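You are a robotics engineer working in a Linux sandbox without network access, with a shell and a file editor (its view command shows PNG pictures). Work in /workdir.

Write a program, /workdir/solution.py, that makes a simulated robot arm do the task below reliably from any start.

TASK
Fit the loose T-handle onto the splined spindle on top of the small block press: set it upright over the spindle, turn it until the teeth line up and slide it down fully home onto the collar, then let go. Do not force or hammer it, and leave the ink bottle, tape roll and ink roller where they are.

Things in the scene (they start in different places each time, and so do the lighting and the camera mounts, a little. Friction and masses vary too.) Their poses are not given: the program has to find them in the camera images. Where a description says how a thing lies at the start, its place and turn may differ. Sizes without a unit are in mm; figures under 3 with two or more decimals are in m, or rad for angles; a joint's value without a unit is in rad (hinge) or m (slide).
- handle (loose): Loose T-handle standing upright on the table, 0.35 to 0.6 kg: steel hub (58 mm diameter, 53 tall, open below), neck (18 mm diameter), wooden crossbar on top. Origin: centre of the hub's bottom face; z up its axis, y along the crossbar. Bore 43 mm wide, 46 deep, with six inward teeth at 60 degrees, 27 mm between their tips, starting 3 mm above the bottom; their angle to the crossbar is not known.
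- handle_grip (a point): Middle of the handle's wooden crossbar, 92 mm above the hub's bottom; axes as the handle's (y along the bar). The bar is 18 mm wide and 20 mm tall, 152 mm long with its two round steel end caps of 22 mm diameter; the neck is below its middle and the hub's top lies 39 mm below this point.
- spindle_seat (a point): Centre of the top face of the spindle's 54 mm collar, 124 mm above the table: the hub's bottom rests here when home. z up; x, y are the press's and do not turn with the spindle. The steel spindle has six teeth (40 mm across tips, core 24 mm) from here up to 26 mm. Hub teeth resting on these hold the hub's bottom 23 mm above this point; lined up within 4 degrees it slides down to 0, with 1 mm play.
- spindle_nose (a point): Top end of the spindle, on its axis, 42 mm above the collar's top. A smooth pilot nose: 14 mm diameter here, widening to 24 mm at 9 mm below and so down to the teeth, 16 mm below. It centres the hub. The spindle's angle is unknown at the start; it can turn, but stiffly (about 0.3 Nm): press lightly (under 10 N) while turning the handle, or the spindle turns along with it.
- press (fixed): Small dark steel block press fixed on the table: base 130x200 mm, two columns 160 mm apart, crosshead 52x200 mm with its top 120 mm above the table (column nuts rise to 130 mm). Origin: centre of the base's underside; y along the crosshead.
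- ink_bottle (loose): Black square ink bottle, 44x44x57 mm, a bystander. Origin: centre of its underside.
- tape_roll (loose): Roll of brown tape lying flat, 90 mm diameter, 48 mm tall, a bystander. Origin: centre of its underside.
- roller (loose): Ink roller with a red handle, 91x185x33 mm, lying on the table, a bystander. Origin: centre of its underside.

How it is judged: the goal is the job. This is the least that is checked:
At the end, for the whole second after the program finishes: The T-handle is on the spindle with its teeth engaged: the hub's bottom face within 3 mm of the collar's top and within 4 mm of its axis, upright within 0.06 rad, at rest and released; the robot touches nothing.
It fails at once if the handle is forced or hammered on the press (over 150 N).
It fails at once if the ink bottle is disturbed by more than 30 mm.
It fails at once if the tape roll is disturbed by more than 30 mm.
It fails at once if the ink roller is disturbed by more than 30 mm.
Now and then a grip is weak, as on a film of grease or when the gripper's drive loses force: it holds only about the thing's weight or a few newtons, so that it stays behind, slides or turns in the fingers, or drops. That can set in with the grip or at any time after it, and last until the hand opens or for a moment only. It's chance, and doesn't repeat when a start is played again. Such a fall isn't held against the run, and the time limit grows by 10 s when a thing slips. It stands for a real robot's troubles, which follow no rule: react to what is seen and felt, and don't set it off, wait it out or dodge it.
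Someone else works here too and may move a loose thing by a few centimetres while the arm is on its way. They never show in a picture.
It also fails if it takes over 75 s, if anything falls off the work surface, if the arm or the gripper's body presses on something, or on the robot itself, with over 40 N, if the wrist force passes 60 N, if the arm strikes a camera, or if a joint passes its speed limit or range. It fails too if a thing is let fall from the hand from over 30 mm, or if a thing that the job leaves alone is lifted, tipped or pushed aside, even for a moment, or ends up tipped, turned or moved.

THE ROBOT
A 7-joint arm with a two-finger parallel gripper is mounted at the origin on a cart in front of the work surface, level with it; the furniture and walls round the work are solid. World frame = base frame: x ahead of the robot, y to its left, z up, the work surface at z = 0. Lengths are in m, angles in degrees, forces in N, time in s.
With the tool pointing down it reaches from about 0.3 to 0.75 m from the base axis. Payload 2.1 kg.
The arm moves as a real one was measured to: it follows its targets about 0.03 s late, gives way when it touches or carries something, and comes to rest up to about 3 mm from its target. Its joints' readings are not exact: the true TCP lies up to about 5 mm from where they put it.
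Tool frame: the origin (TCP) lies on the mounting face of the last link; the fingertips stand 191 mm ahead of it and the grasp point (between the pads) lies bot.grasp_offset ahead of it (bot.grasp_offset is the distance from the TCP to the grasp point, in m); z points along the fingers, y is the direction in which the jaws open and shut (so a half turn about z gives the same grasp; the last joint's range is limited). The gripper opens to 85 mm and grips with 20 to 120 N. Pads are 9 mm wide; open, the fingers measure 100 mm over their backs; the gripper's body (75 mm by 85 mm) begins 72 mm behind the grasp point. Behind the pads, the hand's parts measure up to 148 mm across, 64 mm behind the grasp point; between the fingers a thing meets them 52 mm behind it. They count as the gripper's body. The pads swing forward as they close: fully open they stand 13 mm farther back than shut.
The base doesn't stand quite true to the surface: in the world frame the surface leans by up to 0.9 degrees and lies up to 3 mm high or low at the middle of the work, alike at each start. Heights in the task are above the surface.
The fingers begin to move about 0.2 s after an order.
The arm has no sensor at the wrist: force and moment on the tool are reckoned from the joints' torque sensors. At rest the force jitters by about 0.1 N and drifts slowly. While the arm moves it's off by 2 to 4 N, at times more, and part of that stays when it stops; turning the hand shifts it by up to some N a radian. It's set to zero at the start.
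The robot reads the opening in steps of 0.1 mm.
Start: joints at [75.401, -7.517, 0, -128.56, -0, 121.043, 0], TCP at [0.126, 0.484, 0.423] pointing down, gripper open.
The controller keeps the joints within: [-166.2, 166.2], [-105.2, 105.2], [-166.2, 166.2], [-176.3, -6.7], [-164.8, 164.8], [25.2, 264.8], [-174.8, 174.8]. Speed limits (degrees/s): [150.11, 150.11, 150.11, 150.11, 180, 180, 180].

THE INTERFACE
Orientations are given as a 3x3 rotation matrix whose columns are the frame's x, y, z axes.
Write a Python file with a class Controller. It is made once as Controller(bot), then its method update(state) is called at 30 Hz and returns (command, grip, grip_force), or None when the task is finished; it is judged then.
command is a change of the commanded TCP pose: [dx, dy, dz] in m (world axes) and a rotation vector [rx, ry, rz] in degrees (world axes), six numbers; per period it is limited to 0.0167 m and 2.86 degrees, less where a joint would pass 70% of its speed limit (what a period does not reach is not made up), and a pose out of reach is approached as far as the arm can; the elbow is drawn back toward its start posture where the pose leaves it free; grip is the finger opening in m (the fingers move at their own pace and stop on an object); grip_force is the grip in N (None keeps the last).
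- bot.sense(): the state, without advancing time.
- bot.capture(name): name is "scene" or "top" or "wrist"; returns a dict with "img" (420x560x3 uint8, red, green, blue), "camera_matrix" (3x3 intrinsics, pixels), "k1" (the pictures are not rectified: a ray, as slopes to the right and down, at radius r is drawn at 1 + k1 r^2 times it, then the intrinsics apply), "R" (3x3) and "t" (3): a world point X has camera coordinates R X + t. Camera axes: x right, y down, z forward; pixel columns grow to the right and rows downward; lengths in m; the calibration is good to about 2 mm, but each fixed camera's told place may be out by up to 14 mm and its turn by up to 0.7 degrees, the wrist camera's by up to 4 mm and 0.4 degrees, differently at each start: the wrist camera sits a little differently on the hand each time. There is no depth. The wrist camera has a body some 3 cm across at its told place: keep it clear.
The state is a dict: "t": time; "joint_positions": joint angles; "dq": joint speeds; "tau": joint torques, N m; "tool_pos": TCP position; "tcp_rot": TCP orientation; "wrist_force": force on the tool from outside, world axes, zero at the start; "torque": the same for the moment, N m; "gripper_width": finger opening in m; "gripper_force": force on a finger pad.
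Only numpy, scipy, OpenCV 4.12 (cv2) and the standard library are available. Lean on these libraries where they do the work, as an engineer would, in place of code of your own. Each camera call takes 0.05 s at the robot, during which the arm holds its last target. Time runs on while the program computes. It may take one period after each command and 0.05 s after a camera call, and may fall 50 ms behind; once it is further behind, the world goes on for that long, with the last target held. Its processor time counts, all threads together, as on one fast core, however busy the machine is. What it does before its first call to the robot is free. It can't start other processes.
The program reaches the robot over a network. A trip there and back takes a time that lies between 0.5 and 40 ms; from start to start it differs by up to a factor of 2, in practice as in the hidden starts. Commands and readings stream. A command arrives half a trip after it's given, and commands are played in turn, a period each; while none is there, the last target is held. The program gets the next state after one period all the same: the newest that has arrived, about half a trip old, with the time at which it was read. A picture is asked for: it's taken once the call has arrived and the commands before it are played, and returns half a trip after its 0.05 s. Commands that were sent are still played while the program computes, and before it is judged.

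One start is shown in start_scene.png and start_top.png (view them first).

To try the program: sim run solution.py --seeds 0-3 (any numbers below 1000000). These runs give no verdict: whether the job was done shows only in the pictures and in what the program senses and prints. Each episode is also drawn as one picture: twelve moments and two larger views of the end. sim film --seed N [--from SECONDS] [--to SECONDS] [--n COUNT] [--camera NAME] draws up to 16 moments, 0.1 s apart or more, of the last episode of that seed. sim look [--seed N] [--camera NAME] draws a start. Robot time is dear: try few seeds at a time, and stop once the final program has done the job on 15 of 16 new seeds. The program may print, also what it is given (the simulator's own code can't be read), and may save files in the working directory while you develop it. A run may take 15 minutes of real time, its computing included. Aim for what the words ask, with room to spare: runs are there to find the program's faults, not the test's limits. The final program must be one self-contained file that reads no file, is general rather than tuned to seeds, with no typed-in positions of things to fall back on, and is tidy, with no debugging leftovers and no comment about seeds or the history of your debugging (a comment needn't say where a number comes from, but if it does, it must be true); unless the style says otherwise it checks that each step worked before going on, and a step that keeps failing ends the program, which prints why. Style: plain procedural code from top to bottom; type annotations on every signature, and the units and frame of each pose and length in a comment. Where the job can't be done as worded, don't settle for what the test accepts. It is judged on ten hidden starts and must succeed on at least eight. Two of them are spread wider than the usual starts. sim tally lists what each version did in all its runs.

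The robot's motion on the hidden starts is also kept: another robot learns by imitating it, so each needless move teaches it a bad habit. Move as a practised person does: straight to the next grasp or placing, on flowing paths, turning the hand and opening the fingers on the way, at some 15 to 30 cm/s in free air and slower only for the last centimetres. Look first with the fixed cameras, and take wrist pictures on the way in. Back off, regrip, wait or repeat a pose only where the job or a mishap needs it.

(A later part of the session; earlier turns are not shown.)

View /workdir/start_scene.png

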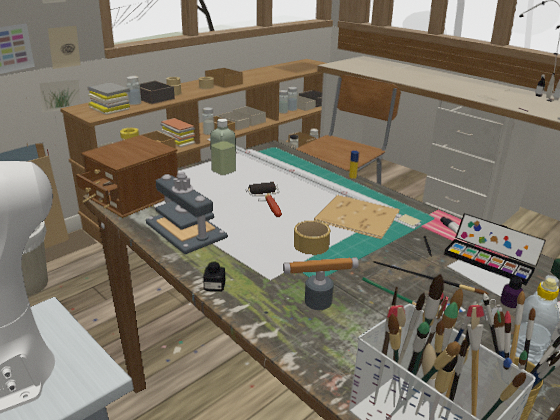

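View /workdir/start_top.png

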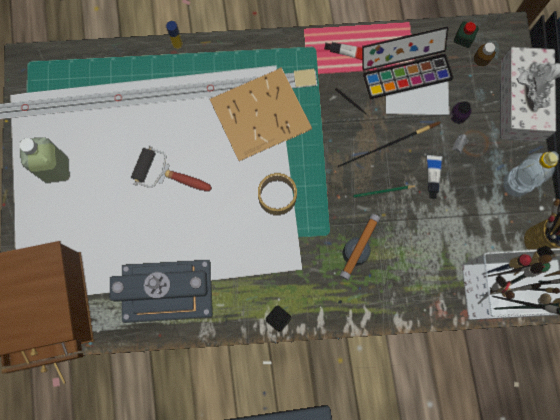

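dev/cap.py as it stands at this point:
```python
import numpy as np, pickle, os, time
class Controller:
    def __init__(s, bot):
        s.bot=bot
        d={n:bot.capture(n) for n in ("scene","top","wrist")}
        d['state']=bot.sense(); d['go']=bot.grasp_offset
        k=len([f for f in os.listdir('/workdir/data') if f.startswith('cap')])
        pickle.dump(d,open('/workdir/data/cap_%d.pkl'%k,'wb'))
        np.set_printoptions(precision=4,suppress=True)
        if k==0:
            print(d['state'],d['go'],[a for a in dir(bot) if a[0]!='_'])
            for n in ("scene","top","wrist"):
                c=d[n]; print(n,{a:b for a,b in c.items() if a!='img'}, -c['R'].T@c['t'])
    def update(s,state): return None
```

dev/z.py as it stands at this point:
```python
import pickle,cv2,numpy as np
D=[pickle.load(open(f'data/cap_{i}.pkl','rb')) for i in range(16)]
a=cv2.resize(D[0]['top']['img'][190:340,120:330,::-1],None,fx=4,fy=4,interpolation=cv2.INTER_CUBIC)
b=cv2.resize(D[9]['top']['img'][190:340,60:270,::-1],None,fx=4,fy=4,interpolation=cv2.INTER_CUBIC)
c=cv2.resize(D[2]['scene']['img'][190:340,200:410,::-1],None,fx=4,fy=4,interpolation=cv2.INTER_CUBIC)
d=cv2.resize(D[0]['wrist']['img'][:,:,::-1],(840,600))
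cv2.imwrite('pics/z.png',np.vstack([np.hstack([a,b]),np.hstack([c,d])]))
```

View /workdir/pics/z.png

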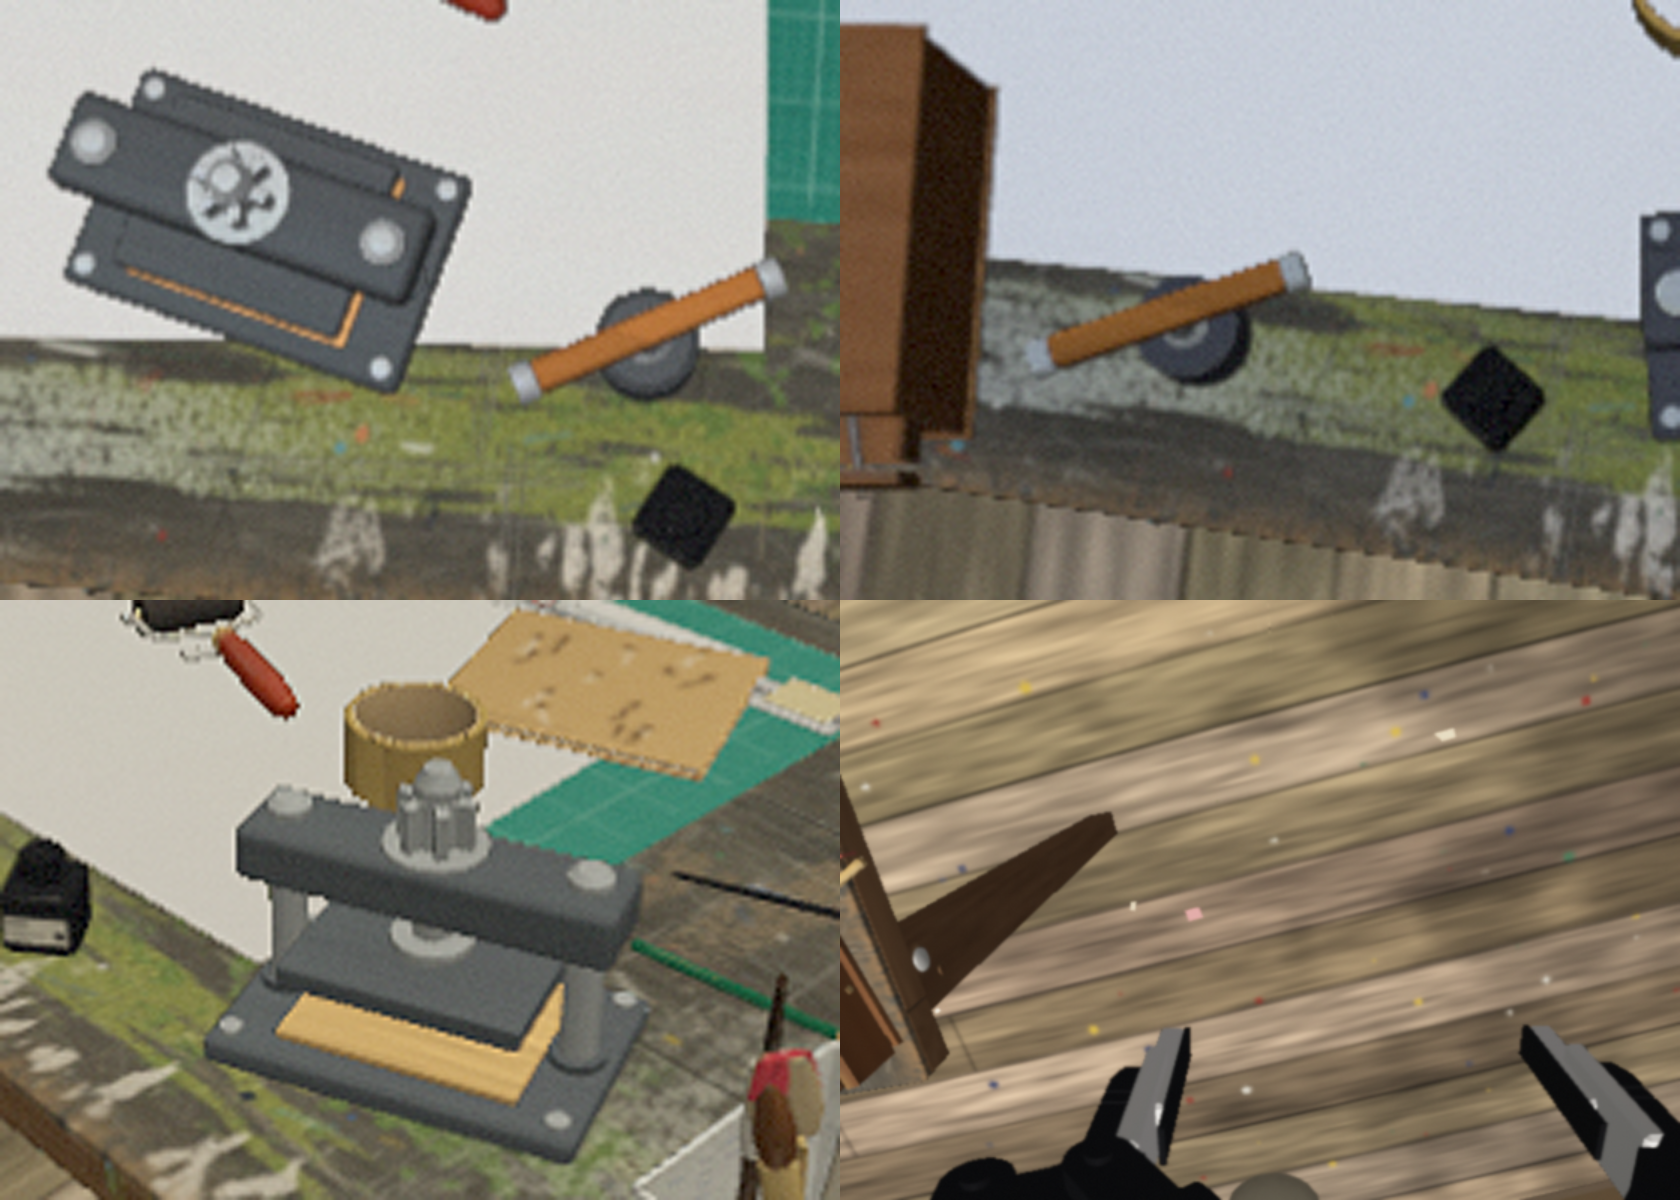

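```bash
cd /workdir; cat > dev/vis0.py <<'E'
import pickle,cv2,numpy as np,time
cv2.setNumThreads(1)
def project(cam,P):
    c=P@cam['R'].T+cam['t']; s=c[...,:2]/c[...,2:]
    s=s*(1+cam['k1']*(s*s).sum(-1,keepdims=True)); K=cam['camera_matrix']
    return s*[K[0,0],K[1,1]]+K[:2,2]
def ortho(cam,c,half,z,res):
    xs=c[0]+np.arange(-half[0],half[0]+1e-9,res); ys=c[1]+np.arange(-half[1],half[1]+1e-9,res)
    X,Y=np.meshgrid(xs,ys); uv=project(cam,np.stack([X,Y,np.full_like(X,z)],-1)).astype(np.float32)
    return cv2.remap(cam['img'],uv,None,cv2.INTER_LINEAR),xs,ys
def orange(img):
    f=img.astype(np.float32)+8; r,g,b=f[...,0],f[...,1],f[...,2]
    return np.clip(np.minimum((r-g)/r/0.3,(g-b)/r/0.18),0,1)
def best(feat,xs,ys,res,tmpl,n,half):
    a=np.arange(-half,half+1)*res; X,Y=np.meshgrid(a,a); out=[]
    fp=cv2.copyMakeBorder(feat,half,half,half,half,cv2.BORDER_REPLICATE)
    for yaw in np.arange(n)*np.pi/n:
        u=X*np.cos(yaw)+Y*np.sin(yaw); v=-X*np.sin(yaw)+Y*np.cos(yaw)
        m=cv2.matchTemplate(fp,tmpl(u,v).astype(np.float32),cv2.TM_CCORR)
        _,s,_,l=cv2.minMaxLoc(m); out.append((s,xs[l[0]],ys[l[1]],yaw))
    return max(out)
def bar_t(u,v):
    p=(abs(u)<.064)&(abs(v)<.008); n=(abs(u)<.08)&(abs(v)<.022)&~((abs(u)<.067)&(abs(v)<.011))
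    return p/p.sum()-n/n.sum()
def press_t(u,v):
    r=np.hypot(u,v); q=np.hypot(abs(u)-.08,v)
    c=(r<.026)&(r>.018); nut=q<.009; n=(abs(u)<.098)&(abs(v)<.025)&(r>.03)&(q>.013)
    return .5*c/c.sum()+.5*nut/nut.sum()-n/n.sum()
if __name__=='__main__':
  for i in range(16):
    d=pickle.load(open(f'data/cap_{i}.pkl','rb')); t=time.time()
    im,xs,ys=ortho(d['top'],(.52,0),(.3,.5),.1,.003)
    h=best(orange(im),xs,ys,.003,bar_t,36,28)
    px=im[np.argmin(abs(ys-h[2])),np.argmin(abs(xs-h[1]))]
    im,xs,ys=ortho(d['top'],(.52,0),(.3,.5),.126,.003)
    p=best(np.log(im.min(2).astype(np.float32).clip(45,170)),xs,ys,.003,press_t,48,35)
    print(i,np.round(h,3),px,np.round(p,3),round(time.time()-t,2))
E
python3 dev/vis0.py
```

```text
0 [ 0.934  0.535 -0.047  2.007] [184 118  57] [0.658 0.604 0.163 1.244] 0.15
1 [ 0.954  0.46  -0.185  0.785] [160 107  57] [0.735 0.532 0.094 1.571] 0.15
2 [0.895 0.445 0.241 0.175] [151  96  44] [ 0.623  0.529 -0.209  1.898] 0.14
3 [ 0.968  0.463 -0.278  2.007] [172 114  56] [0.764 0.544 0.181 1.309] 0.14
4 [0.918 0.526 0.229 0.349] [133  87  48] [ 0.78   0.52  -0.251  1.571] 0.14
5 [ 0.967  0.55  -0.2    0.262] [125  84  41] [0.854 0.481 0.085 1.44 ] 0.14
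6 [0.936 0.541 0.286 2.967] [124  82  41] [ 0.751  0.538 -0.173  1.374] 0.14
7 [0.897 0.49  0.121 0.873] [131  93  55] [ 0.798  0.532 -0.254  1.767] 0.14
8 [ 0.981  0.526 -0.26   1.309] [136  92  53] [0.921 0.538 0.109 1.505] 0.14
9 [0.946 0.514 0.25  2.007] [129  86  40] [ 0.841  0.553 -0.104  1.702] 0.14
10 [ 0.965  0.532 -0.23   2.88 ] [159 105  52] [0.78  0.493 0.064 1.244] 0.14
11 [0.882 0.538 0.187 1.92 ] [179 123  72] [ 0.591  0.481 -0.158  1.44 ] 0.14
12 [0.94  0.571 0.292 0.524] [141  90  46] [ 0.895  0.466 -0.155  1.309] 0.14
13 [ 0.948  0.508 -0.146  2.094] [136  92  54] [0.647 0.676 0.079 1.244] 0.14
14 [0.942 0.445 0.067 0.96 ] [153 102  49] [ 0.791  0.466 -0.305  1.833] 0.14
15 [ 0.968  0.616 -0.272  1.92 ] [138  93  58] [0.68  0.598 0.085 1.244] 0.14
```

```bash
cd /workdir; cat dev/vis0.py | sed '/^if __name__/,$d' > dev/ex1.py; cat >> dev/ex1.py <<'E'
from scipy.spatial.transform import Rotation as Rot
import os
def Rd(y): return np.array([[np.cos(y),np.sin(y),0],[np.sin(y),-np.cos(y),0],[0,0,-1.]])
class Controller:
    def __init__(s,bot): s.bot=bot; s.g=s.run(); s.log=[]; s.pics=[]
    def update(s,st):
        s.st=st
        r=next(s.g,None); s.log.append((st,s.p.copy(),s.y))
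        if r is None:
            k=len([f for f in os.listdir('/workdir/data') if f.startswith('ex1')])
            pickle.dump((s.log,s.pics),open('/workdir/data/ex1_%d.pkl'%k,'wb'))
        return r
    def move(s,p,y,T,pics=()):
        p0=s.p.copy();y0=s.y;n=int(T*30)
        for i in range(1,n+1):
            u=i/n;u=u**3*(10-15*u+6*u*u);q=p0+(np.array(p)-p0)*u;yy=y0+(y-y0)*u
            c=np.r_[q-s.p,0,0,np.degrees(yy-s.y)];s.p=q;s.y=yy
            yield c,.085,None
            if any(i==int(f*n) for f in pics): s.pics.append((s.bot.capture('wrist'),s.bot.sense()))
    def run(s):
        top=s.bot.capture('top')
        im,xs,ys=ortho(top,(.52,0),(.3,.5),.1,.003);h=best(orange(im),xs,ys,.003,bar_t,36,28)
        im,xs,ys=ortho(top,(.52,0),(.3,.5),.126,.003);p=best(np.log(im.min(2).astype(np.float32).clip(45,170)),xs,ys,.003,press_t,48,35)
        s.pics.append((top,h,p))
        s.p=s.st['tool_pos'].copy();R=s.st['tcp_rot'];s.y=np.arctan2(R[1,0],R[0,0])
        az=np.arctan2(h[2],h[1])+.3; y=az+(h[3]-az+np.pi/2)%np.pi-np.pi/2
        yield from s.move([h[1],h[2],.42],y,3,(.6,.75,1))
        yield from s.move([h[1],h[2],.315],y,1,(.5,1))
        yield from s.move([h[1],h[2],.45],y,1)
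        yield from s.move([p[1],p[2],.45],p[3]-np.pi/2,2,(.5,.7,1))
        yield from s.move(s.p,s.y,1,(1,))
E
for s in 0 2 9; do sim run dev/ex1.py --seeds $s; done; cat > dev/m2.py <<'E'
import pickle,cv2,numpy as np
ims=[]
for k in range(3):
    log,p=pickle.load(open(f'data/ex1_{k}.pkl','rb'))
    ims.append(np.hstack([p[i][0]['img'][:,:,::-1] for i in (2,3,5,8)]))
cv2.imwrite('pics/z.png',np.vstack(ims))
np.set_printoptions(precision=4,suppress=True,linewidth=200)
for st,p,y in log[::5]: print(round(st['t'],3),p,(st['tool_pos']-p)*1000,st['wrist_force'].round(1),st['tcp_rot'][:2,2],round(np.degrees(y-np.arctan2(st['tcp_rot'][1,0],st['tcp_rot'][0,0])),2))
print(np.diff([l[0]['t'] for l in log]))
E
python3 dev/m2.py
```

View /workdir/pics/z.png

```text
seed 0: ran (9.95 s)
  peaks (forces smoothed over 0.04 s; joint_speed as a share of its limit): {'wrist_N': 5.47, 'joint_speed': 0.38}
seed 0 drawn, picture: /workdir/pics/film_17_0.png
1 run
seed 2: ran (10.15 s, 0.06 s of it while the program computed)
  peaks (forces smoothed over 0.04 s; joint_speed as a share of its limit): {'wrist_N': 7.74, 'joint_speed': 0.45}; upsets: ['handle was moved 19 mm at 3.8 s']
seed 2 drawn, picture: /workdir/pics/film_18_2.png
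1 run
seed 9: ran (9.98 s)
  peaks (forces smoothed over 0.04 s; joint_speed as a share of its limit): {'wrist_N': 4.79, 'joint_speed': 0.46}; upsets: ['handle was moved 22 mm at 3.8 s']
seed 9 drawn, picture: /workdir/pics/film_19_9.png
1 run
0.0 [0.126  0.4832 0.422 ] [-0.0052  0.0031  0.    ] [0. 0. 0.] [-0.0002 -0.0012] 0.0
0.225 [0.127  0.4826 0.422 ] [-0.9759  0.6036 -0.0056] [-0.1 -0.1  0. ] [-0.0002 -0.0012] 0.11
0.392 [0.1318 0.4797 0.422 ] [-3.5334  2.8919  0.0011] [-0.9 -0.6 -0. ] [-0.0006 -0.0011] 0.4
0.558 [0.1424 0.4734 0.4219] [-5.8281  5.2274 -0.3644] [-2.8  1.2 -0.9] [-0.0009 -0.0024] 0.68
0.725 [0.1596 0.463  0.4219] [-9.0163  6.818   0.1183] [-1.6 -0.2 -1.6] [-0.0006 -0.0026] 0.98
0.892 [0.1837 0.4486 0.4217] [-11.7757   8.6332   0.0964] [-1.6  1.3 -0.4] [-0.0005 -0.003 ] 1.29
1.058 [0.2139 0.4304 0.4216] [-14.2091  10.0508   0.1199] [-1.  -0.6 -2.1] [-0.0002 -0.0028] 1.56
1.225 [0.2491 0.4092 0.4214] [-16.1184  10.9426   0.2214] [-1.8  2.  -0.7] [ 0.0001 -0.0024] 1.77
1.392 [0.2878 0.3859 0.4212] [-17.5087  11.0452   0.0435] [-1.9  1.  -1.3] [ 0.0005 -0.0015] 1.91
1.558 [0.3281 0.3618 0.421 ] [-19.072    9.4267   0.7432] [-0.4 -0.3 -1.3] [0.0016 0.0013] 1.95
1.725 [0.3679 0.3378 0.4208] [-18.4161   9.4654   0.3187] [-3.2  0.8 -1.9] [0.0027 0.0009] 1.9
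1.958 [0.4054 0.3153 0.4206] [-7.762   2.9751 -0.1375] [ 0.8 -1.6 -0.8] [0.0048 0.0013] 1.76
2.125 [0.4388 0.2952 0.4204] [-20.3599  11.8906   0.5099] [-2.3  2.9 -1. ] [ 0.01   -0.0014] 1.43
2.292 [0.4667 0.2784 0.4202] [-9.7755  2.883  -0.4348] [-0.4  0.3 -2.5] [ 0.0067 -0.0003] 1.36
2.533 [0.4881 0.2656 0.4201] [-11.2273   6.8634  -0.0925] [-3.9  3.8 -1.5] [ 0.0056 -0.0017] 0.88
2.7 [0.5026 0.2569 0.4201] [-5.81    1.4215  0.2913] [-0.   1.5  0.1] [ 0.0073 -0.001 ] 0.74
2.867 [0.5107 0.252  0.42  ] [-2.4932  0.8959 -0.4804] [-0.2  2.4 -1.6] [ 0.0055 -0.0011] 0.39
3.033 [0.5137 0.2502 0.42  ] [-1.3407  0.5851  0.2643] [-0.5  2.6 -0.9] [ 0.0057 -0.0013] 0.2
3.2 [0.514 0.25  0.42 ] [-0.037  -0.623   0.1004] [ 0.2  2.6 -1.7] [ 0.0048 -0.0004] 0.11
3.433 [0.514  0.25   0.4139] [-0.2676  0.0933  5.5575] [-0.4  1.8 -1.6] [0.0033 0.0003] 0.03
3.6 [0.514  0.25   0.3925] [-0.0312 -0.1181 15.2471] [-0.4  1.9  1.8] [-0.0003 -0.0035] 0.08
3.767 [0.514 0.25  0.361] [-0.1966  0.3977 15.7565] [-0.2 -0.  -0.8] [-0.0011 -0.0054] 0.11
4.0 [0.514  0.25   0.3321] [-0.1106  0.3701 17.5094] [0.7 3.  1.9] [ 0.0004 -0.0029] 0.1
4.167 [0.514 0.25  0.317] [-0.1999  0.0097  1.6132] [-1.5  0.3 -3.4] [ 0.0002 -0.006 ] 0.11
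4.333 [0.514 0.25  0.315] [ 0.5496  0.8497 -1.8373] [-1.4  1.3 -0.2] [ 0.0039 -0.0024] 0.1
4.567 [0.514  0.25   0.3228] [ 0.4094  0.4612 -6.9594] [-1.3  1.6 -1.3] [0.0032 0.0014] 0.12
4.733 [0.514  0.25   0.3503] [  0.9598   0.6771 -19.3978] [-0.1  0.5 -3.3] [0.0056 0.0037] -0.0
4.9 [0.514  0.25   0.3909] [  0.4826   0.2391 -19.392 ] [-0.1  2.1 -1.1] [0.0071 0.0061] -0.01
5.067 [0.514 0.25  0.428] [ -0.1166  -0.0328 -13.9488] [-1.1  1.7 -2.3] [0.0066 0.0062] -0.01
5.233 [0.514  0.25   0.4474] [ 0.094   0.0434 -3.9843] [-0.2  1.7 -0.6] [0.0047 0.0052] -0.01
5.4 [0.514 0.25  0.45 ] [0.3344 0.2186 1.3052] [-0.3  0.6 -2. ] [0.0023 0.0037] -0.01
5.567 [0.5143 0.247  0.45  ] [-0.0771  2.7658  0.1991] [-0.5  1.  -1.6] [0.0004 0.0025] -0.65
5.733 [0.5158 0.2337 0.45  ] [ 0.7268  9.3341 -0.3167] [ 0.7  2.  -1.7] [-0.0008  0.0016] -2.09
5.9 [0.5188 0.2069 0.45  ] [ 0.2434 15.3902 -0.039 ] [-0.4  1.8 -2.8] [-0.0023  0.0014] -3.78
6.067 [0.5232 0.1668 0.45  ] [-0.3088 19.9806  0.3495] [-0.9  1.6 -1.5] [-0.0025  0.002 ] -5.26
6.233 [0.5287 0.1167 0.45  ] [-0.7085 22.9173  0.0752] [ 0.6  0.1 -1.8] [-0.0023  0.0023] -6.52
6.4 [0.5347 0.0619 0.45  ] [-1.4631 23.4343  0.2205] [-0.8  0.1 -0.5] [-0.0015  0.0026] -8.81
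6.633 [0.5406 0.0084 0.45  ] [-3.2444 31.9894  0.178 ] [-0.2  4.5 -0.4] [-0.0005  0.0002] -10.95
6.8 [ 0.5458 -0.0382  0.45  ] [-3.9394 12.0028  0.1733] [-1.2 -4.6 -0.9] [0.0024 0.    ] -10.52
7.033 [ 0.5496 -0.0733  0.45  ] [-2.2473 18.1986 -0.6525] [-2.9  1.4 -2.1] [ 0.0025 -0.001 ] -9.5
7.2 [ 0.552  -0.0946  0.45  ] [-2.1565  4.8868 -0.3222] [-1.8 -3.2 -1.8] [ 0.0033 -0.0036] -7.37
7.367 [ 0.5529 -0.1031  0.45  ] [-1.2241  0.5716 -0.2081] [-2.2 -2.5 -1.2] [ 0.0026 -0.0015] -6.07
7.533 [ 0.553 -0.104  0.45 ] [-0.3155  1.0332 -0.3512] [-2.4 -1.3 -1. ] [ 0.0021 -0.002 ] -5.43
7.775 [ 0.553 -0.104  0.45 ] [-0.293   0.9267 -0.3637] [-1.9 -1.5 -0.6] [ 0.0021 -0.0015] -5.43
7.942 [ 0.553 -0.104  0.45 ] [-0.3794  0.2845 -0.3995] [-2.  -1.6 -1. ] [ 0.0022 -0.001 ] -5.37
8.108 [ 0.553 -0.104  0.45 ] [-0.3038  0.5025 -0.4118] [-2.2 -2.  -1.2] [ 0.0022 -0.0005] -5.39
8.275 [ 0.553 -0.104  0.45 ] [-0.285   0.4511 -0.438 ] [-2.4 -1.9 -1.2] [ 0.0023 -0.0001] -5.39
8.442 [ 0.553 -0.104  0.45 ] [-0.2622  0.4247 -0.4483] [-2.6 -2.  -1.4] [0.0023 0.0003] -5.4
8.608 [ 0.553 -0.104  0.45 ] [-0.2336  0.4523 -0.4705] [-2.7 -2.  -1.4] [0.0024 0.0007] -5.4
[0.0917 0.0333 0.0333 0.0334 0.0333 0.0333 0.0334 0.0333 0.0333 0.0334 0.0333 0.0333 0.0334 0.0333 0.0333 0.0334 0.0333 0.0333 0.0334 0.0333 0.0333 0.0334 0.0333 0.0333 0.0334 0.0333 0.0333 0.0334
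 0.0333 0.0333 0.0334 0.0333 0.0333 0.0334 0.0333 0.0333 0.0334 0.0333 0.0333 0.0334 0.0333 0.0333 0.0334 0.0333 0.0333 0.0334 0.0333 0.0333 0.0334 0.0333 0.0333 0.0334 0.0333 0.0333 0.1    0.0334
 0.0333 0.0333 0.0334 0.0333 0.0333 0.0334 0.0333 0.0333 0.0334 0.0333 0.0333 0.1084 0.0333 0.0333 0.0334 0.0333 0.0333 0.0334 0.0333 0.0333 0.0334 0.0333 0.0333 0.0334 0.0333 0.0333 0.0334 0.0333
 0.0333 0.0334 0.0333 0.0333 0.0334 0.0333 0.1    0.0333 0.0334 0.0333 0.0333 0.0334 0.0333 0.0333 0.0334 0.0333 0.0333 0.0334 0.0333 0.0333 0.0334 0.1    0.0333 0.0333 0.0334 0.0333 0.0333 0.0334
 0.0333 0.0333 0.0334 0.0333 0.0333 0.0334 0.0333 0.0333 0.1    0.0334 0.0333 0.0333 0.0334 0.0333 0.0333 0.0334 0.0333 0.0333 0.0334 0.0333 0.0333 0.0334 0.0333 0.0333 0.0334 0.0333 0.0333 0.0334
 0.0333 0.0333 0.0334 0.0333 0.0333 0.0334 0.0333 0.0333 0.0334 0.0333 0.0333 0.0334 0.0333 0.0333 0.0334 0.0333 0.0333 0.0334 0.0333 0.0333 0.0334 0.0333 0.0333 0.0334 0.0333 0.0333 0.0334 0.0333
 0.0333 0.0334 0.0333 0.0333 0.0334 0.0333 0.0333 0.0334 0.0333 0.0333 0.0334 0.0333 0.1    0.0333 0.0334 0.0333 0.0333 0.0334 0.0333 0.0333 0.0334 0.0333 0.0333 0.0334 0.1    0.0333 0.0333 0.0334
 0.0333 0.0333 0.0334 0.0333 0.0333 0.0334 0.0333 0.0333 0.0334 0.0333 0.0333 0.0334 0.0333 0.0333 0.1084 0.0333 0.0333 0.0334 0.0333 0.0333 0.0334 0.0333 0.0333 0.0334 0.0333 0.0333 0.0334 0.0333
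 0.0333 0.0334 0.0333 0.0333 0.0334 0.0333 0.0333 0.0334 0.0333 0.0333 0.0334 0.0333 0.0333 0.0334 0.0333 0.0333]
```

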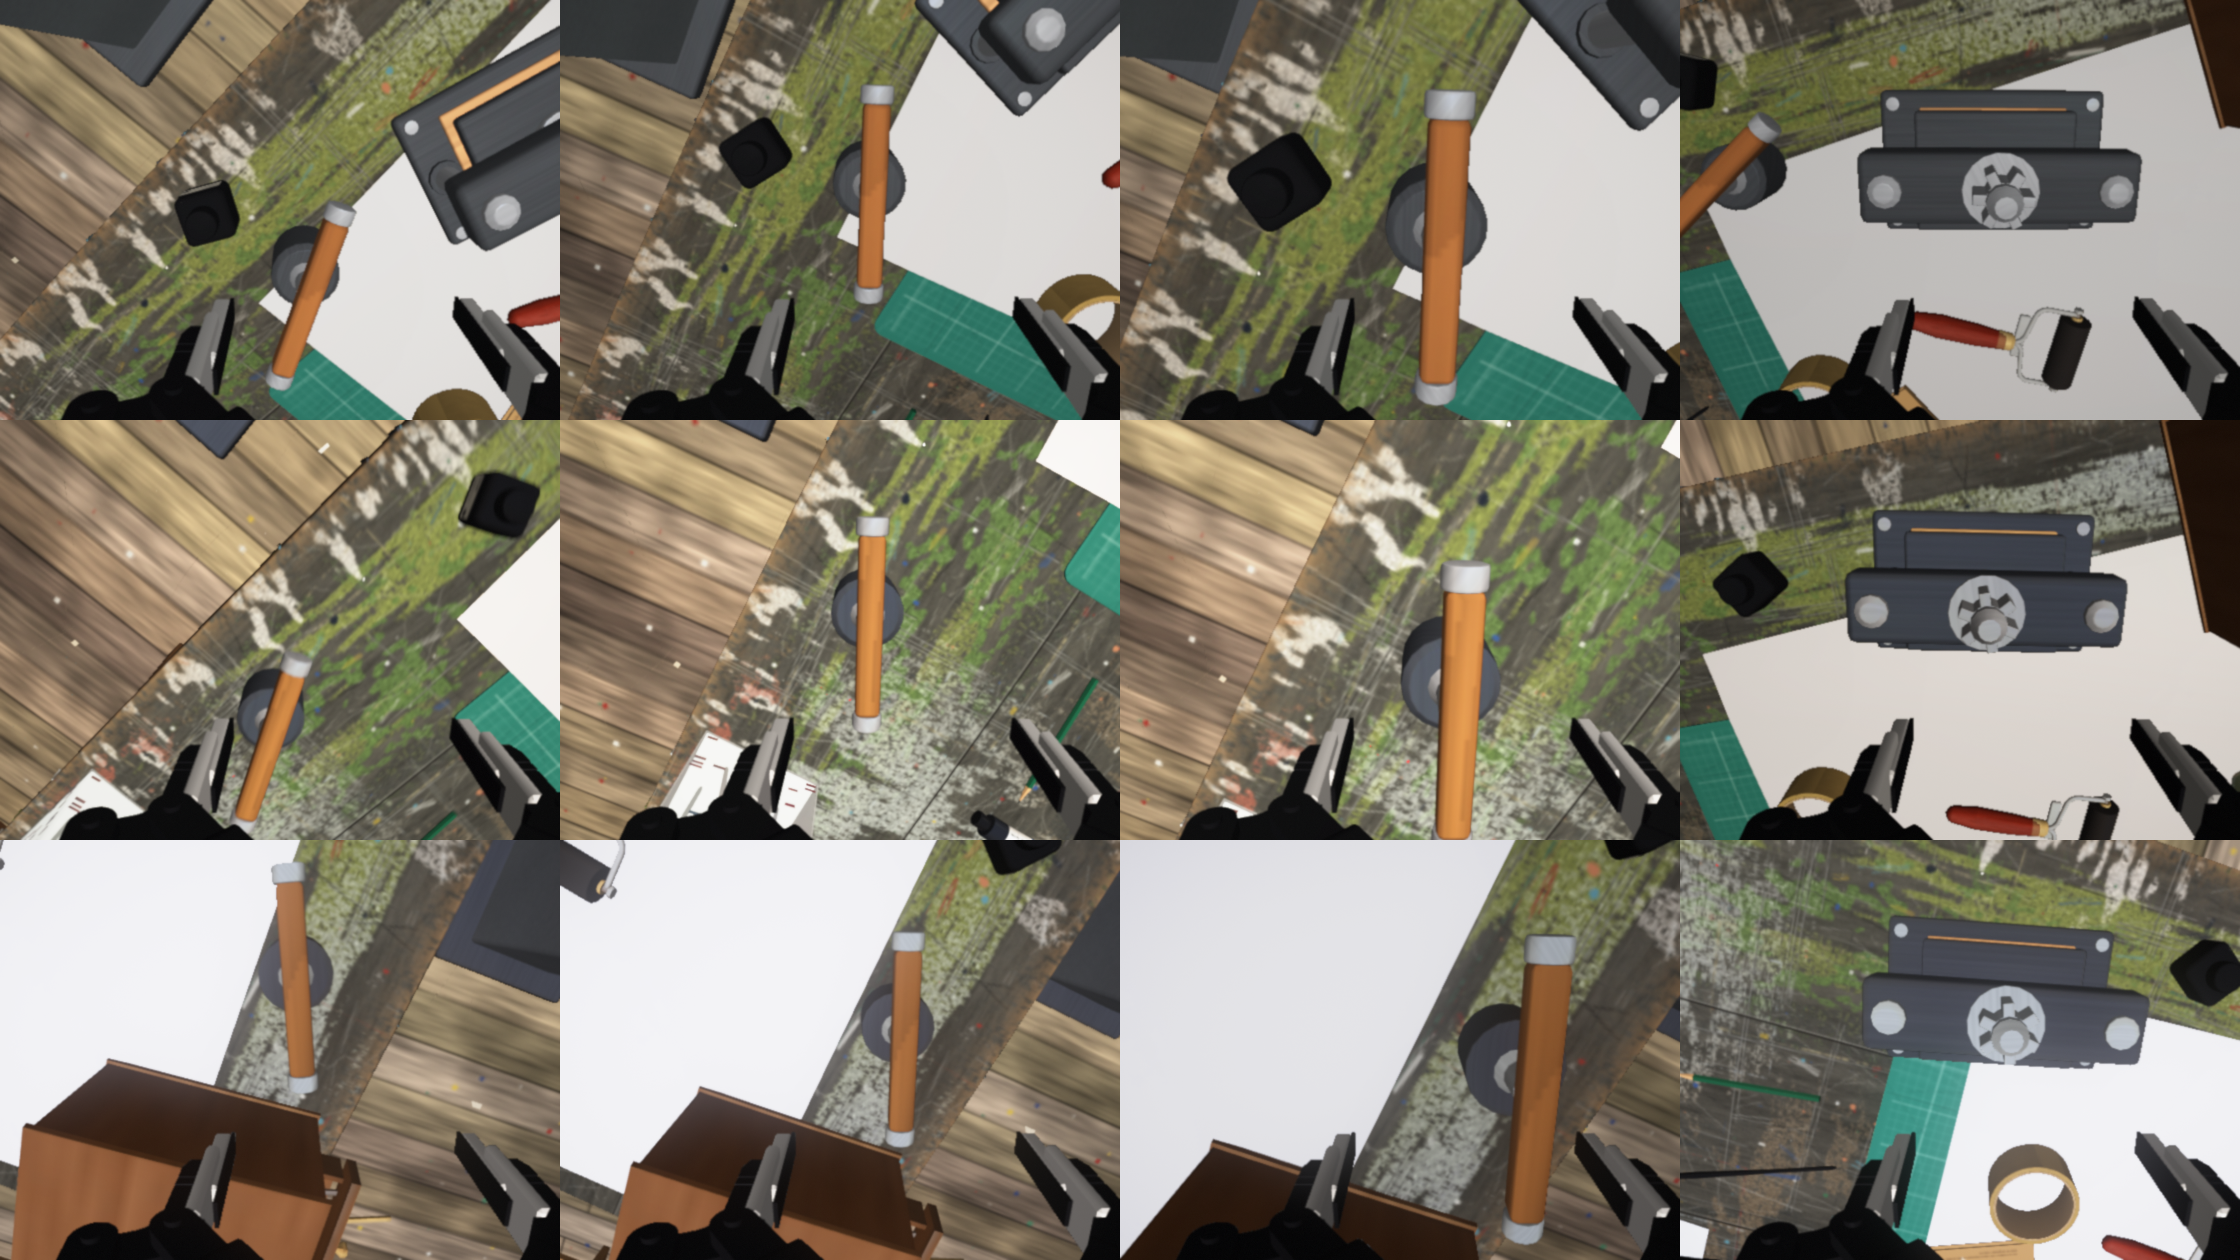

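```bash
cd /workdir; cat > dev/m3.py <<'E'
import pickle,cv2,numpy as np
P=[pickle.load(open(f'data/ex1_{k}.pkl','rb'))[1] for k in range(3)]
z=lambda im,x,y,w,h,f:cv2.resize(im[y:y+h,x:x+w,::-1],None,fx=f,fy=f,interpolation=cv2.INTER_CUBIC)
a=z(P[0][8][0]['img'],170,130,320,110,5)
b=z(P[1][8][0]['img'],155,130,320,110,5)
c=np.hstack([z(P[2][5][0]['img'],320,80,160,110,5),z(P[0][5][0]['img'],250,80,160,110,5)])
cv2.imwrite('pics/z.png',np.vstack([a,b,c]))
E
python3 dev/m3.py
```

View /workdir/pics/z.png

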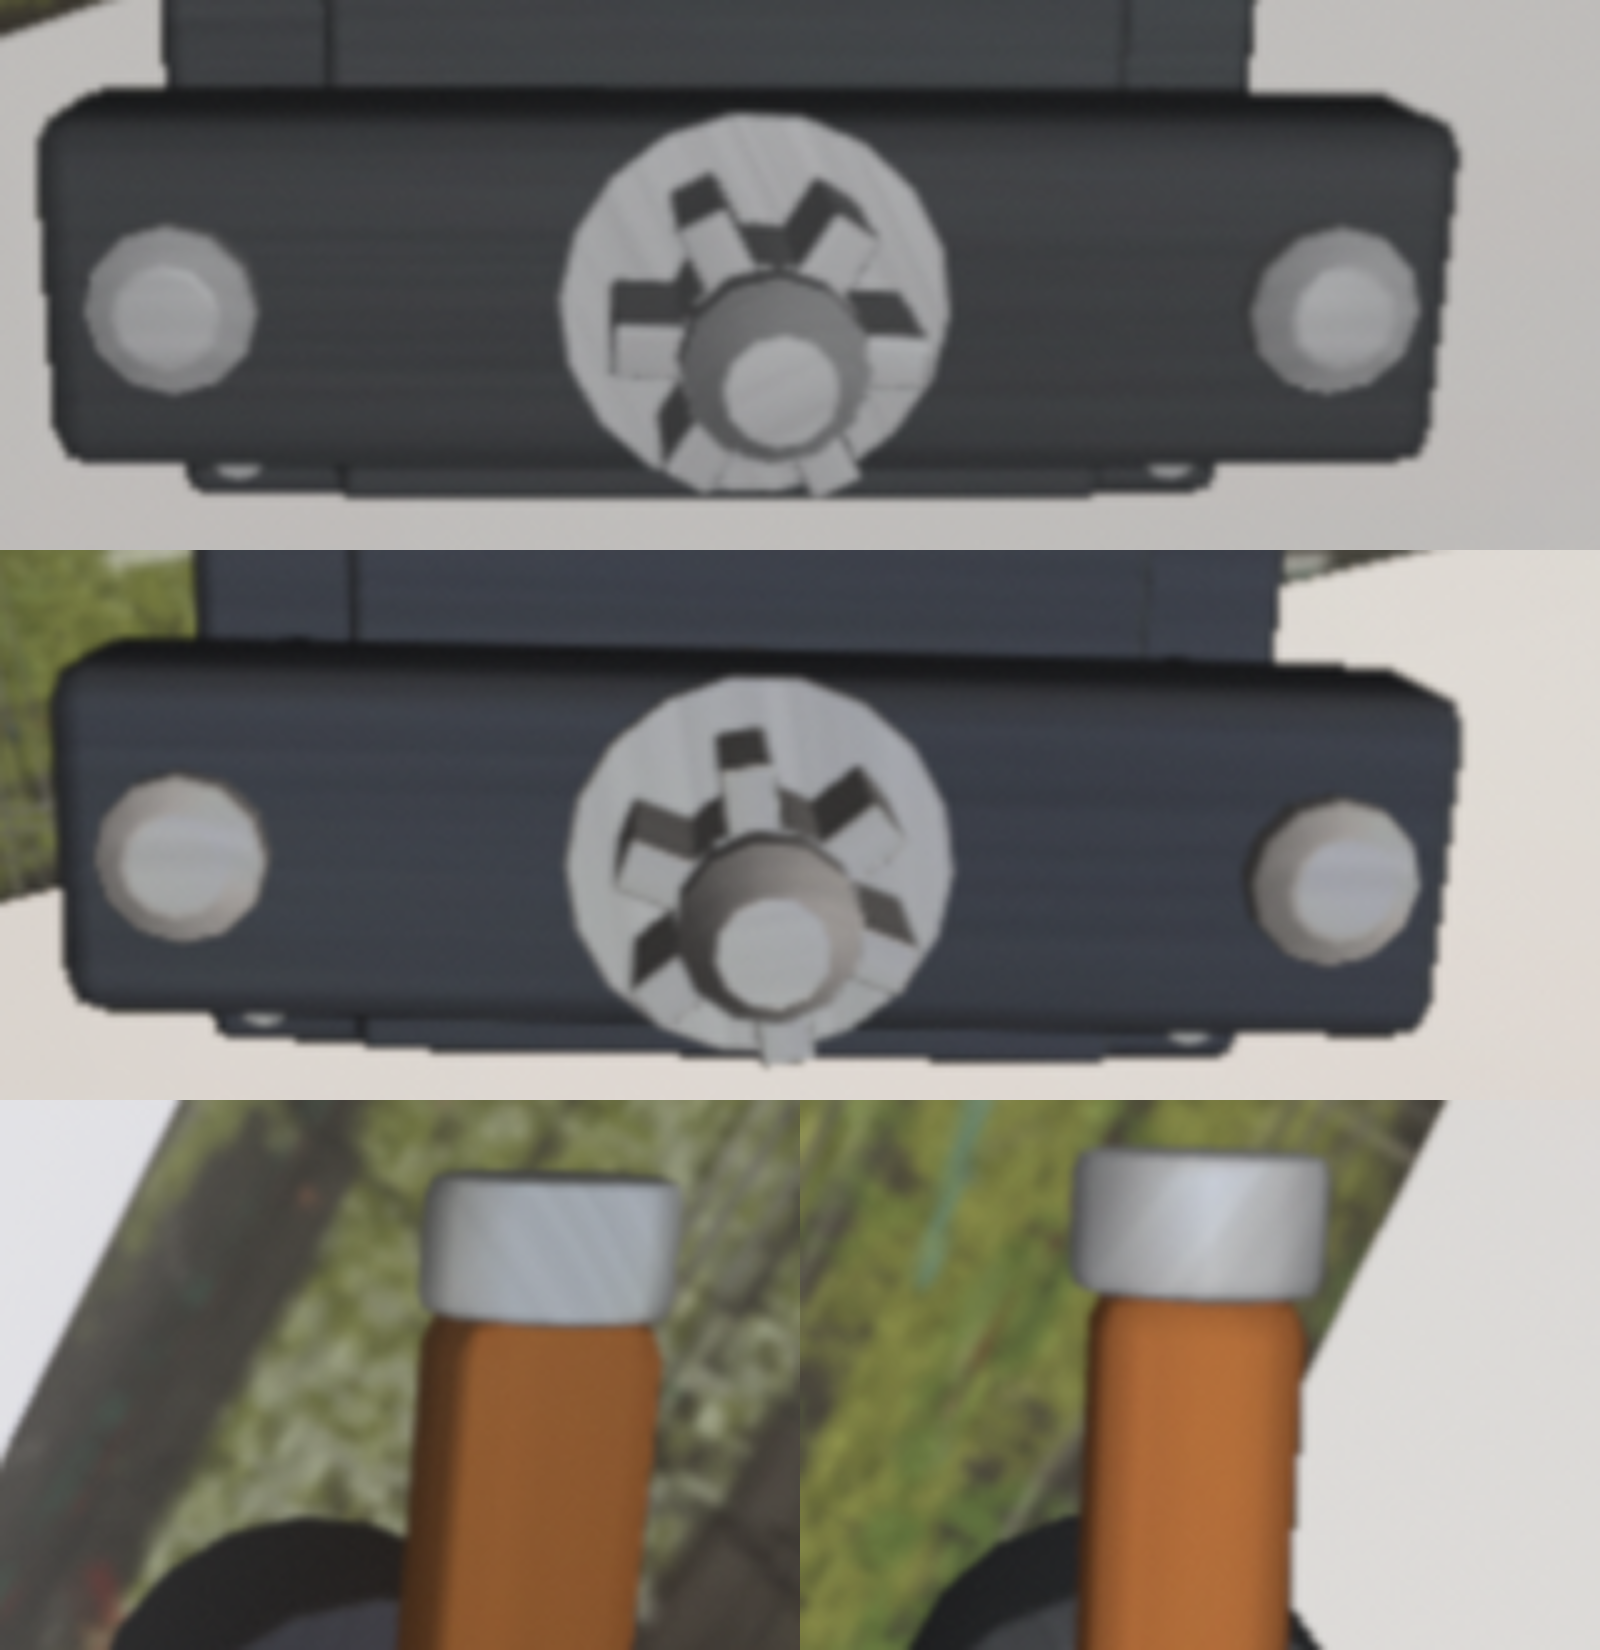

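```bash
cd /workdir; cat > dev/vis1.py <<'E'
from vis0 import *
from scipy.optimize import least_squares
from scipy.spatial.transform import Rotation as Rot
def pose(p,r):
    T=np.eye(4);T[:3,:3]=Rot.from_rotvec(r).as_matrix();T[:3,3]=p;return T
def apply(T,P): return P@T[:3,:3].T+T[:3,3]
def redness(px):
    f=px.astype(np.float32); return np.clip((f[...,0]-f[...,1])/(f[...,0]+25),0,.3)/.3
def bright(px): return px.astype(np.float32).mean(-1)/80
HL=.0645;RC=.004
def bar_outline(eye):
    P=[];Tn=[]
    x=np.linspace(-.057,.057,24)
    v=eye[1:]/np.linalg.norm(eye[1:])
    for s in (-1,1):
        n=s*np.array([v[1],-v[0]]); q=np.sign(n)*[.009-RC,.010-RC]+RC*n
        P+= [[a,*q] for a in x]; Tn+=[[-s,0,0]]*len(x)
        for b in np.linspace(-.004,.004,6): P.append([s*HL,b,.010]);Tn.append([0,s,0])
    return np.array(P),np.array(Tn,float)
def press_outline(eye):
    a=np.arange(24)*np.pi/12; c=np.c_[np.cos(a),np.sin(a),0*a]; t=np.c_[-np.sin(a),np.cos(a),0*a]
    return np.vstack([c*.0268,c*.0115+[.08,0,.001],c*.0115+[-.08,0,.001]]),np.vstack([t]*3)
def fit(cam,feat,outline,T0,sig,reaches,dbg=None):
    x=np.zeros(6);eye=-cam['R'].T@cam['t']
    for reach in reaches:
        T=T0@pose(x[:3],x[3:]); P,Tn=outline(apply(np.linalg.inv(T),eye))
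        uv=project(cam,apply(T,P)); d=project(cam,apply(T,P+1e-4*Tn))-uv; d/=np.linalg.norm(d,axis=1,keepdims=True)
        n=np.c_[-d[:,1],d[:,0]]
        s=np.arange(-reach-1.5,reach+1.6,.5); m=(uv[:,None]+s[:,None]*n[:,None]).astype(np.float32)
        prof=feat(cv2.remap(cam['img'],m,None,cv2.INTER_LINEAR,borderMode=cv2.BORDER_REPLICATE))
        g=prof[:,:-4]-prof[:,4:]; k=g[:,1:-1].argmax(1)+1; i=np.arange(len(k))
        a,b,c=g[i,k-1],g[i,k],g[i,k+1]
        off=s[k+2]+.5*np.clip(.5*(c-a)/np.maximum(2*b-a-c,1e-6),-.5,.5)
        ok=(b>.25)&(uv>2).all(1)&(uv<[557,417]).all(1); e=uv+off[:,None]*n
        def res(x):
            r=((project(cam,apply(T0@pose(x[:3],x[3:]),P[ok]))-e[ok])*n[ok]).sum(1)
            return np.r_[r,x/sig]
        sc=max(reach/4,.5)
        sol=least_squares(res,x,x_scale=sig,loss=lambda z:rho(z,sc),max_nfev=12);x=sol.x
    good=ok.copy();good[ok]=abs(sol.fun[:-6])<1
    if dbg is not None:
        for q,gd in zip(e[ok],good[ok]): cv2.circle(dbg,tuple(np.round(q).astype(int)),1,(0,255,0) if gd else (0,0,255),-1)
    return T0@pose(x[:3],x[3:]),good,np.std(sol.fun[:-6][good[ok]])
def rho(z,sc):
    t=1+z/sc**2; r=np.array([sc**2*np.log(t),1/t,-1/t**2/sc**2]); r[:,-6:]=[z[-6:],np.ones(6),np.zeros(6)];return r
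if __name__=='__main__':
  np.set_printoptions(precision=1,suppress=True);rows=[]
  for k in range(3):
    p=pickle.load(open(f'data/ex1_{k}.pkl','rb'))[1]; _,h,pr=p[0];ims=[]
    for i in range(1,10):
        cam=p[i][0];t=time.time();dbg=cam['img'][:,:,::-1].copy()
        if i<6:
            im,xs,ys=ortho(cam,h[1:3],(.14,.14),.1,.003);b=best(orange(im),xs,ys,.003,bar_t,36,28)
            T,g,sd=fit(cam,redness,bar_outline,pose([b[1],b[2],.092],[0,0,b[3]]),np.array([.01,.01,.01,.002,.002,.1]),(12,5,2),dbg)
        else:
            im,xs,ys=ortho(cam,pr[1:3],(.14,.14),.125,.003);b=best(np.log(im.min(2).astype(np.float32).clip(45,170)),xs,ys,.003,press_t,48,35)
            T,g,sd=fit(cam,bright,press_outline,pose([b[1],b[2],.124],[0,0,b[3]]),np.array([.01,.01,.01,.002,.002,.1]),(8,4,2),dbg)
        print(k,i,round(b[0],2),T[:3,3]*1000,round(np.degrees(np.arctan2(T[1,0],T[0,0])),1),g.sum(),round(sd,2),round(time.time()-t,3))
        if i in(1,3,5,6):ims.append(dbg)
    rows.append(np.hstack(ims))
  cv2.imwrite('pics/z.png',np.vstack(rows))
E
PYTHONPATH=dev python3 dev/vis1.py
```

```text
Traceback (most recent call last):
  File "/workdir/dev/vis1.py", line 1, in <module>
    from vis0 import *
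  File "/workdir/dev/vis0.py", line 1, in <module>
    import pickle,cv2,numpy as np,time
ModuleNotFoundError: No module named 'cv2'
```

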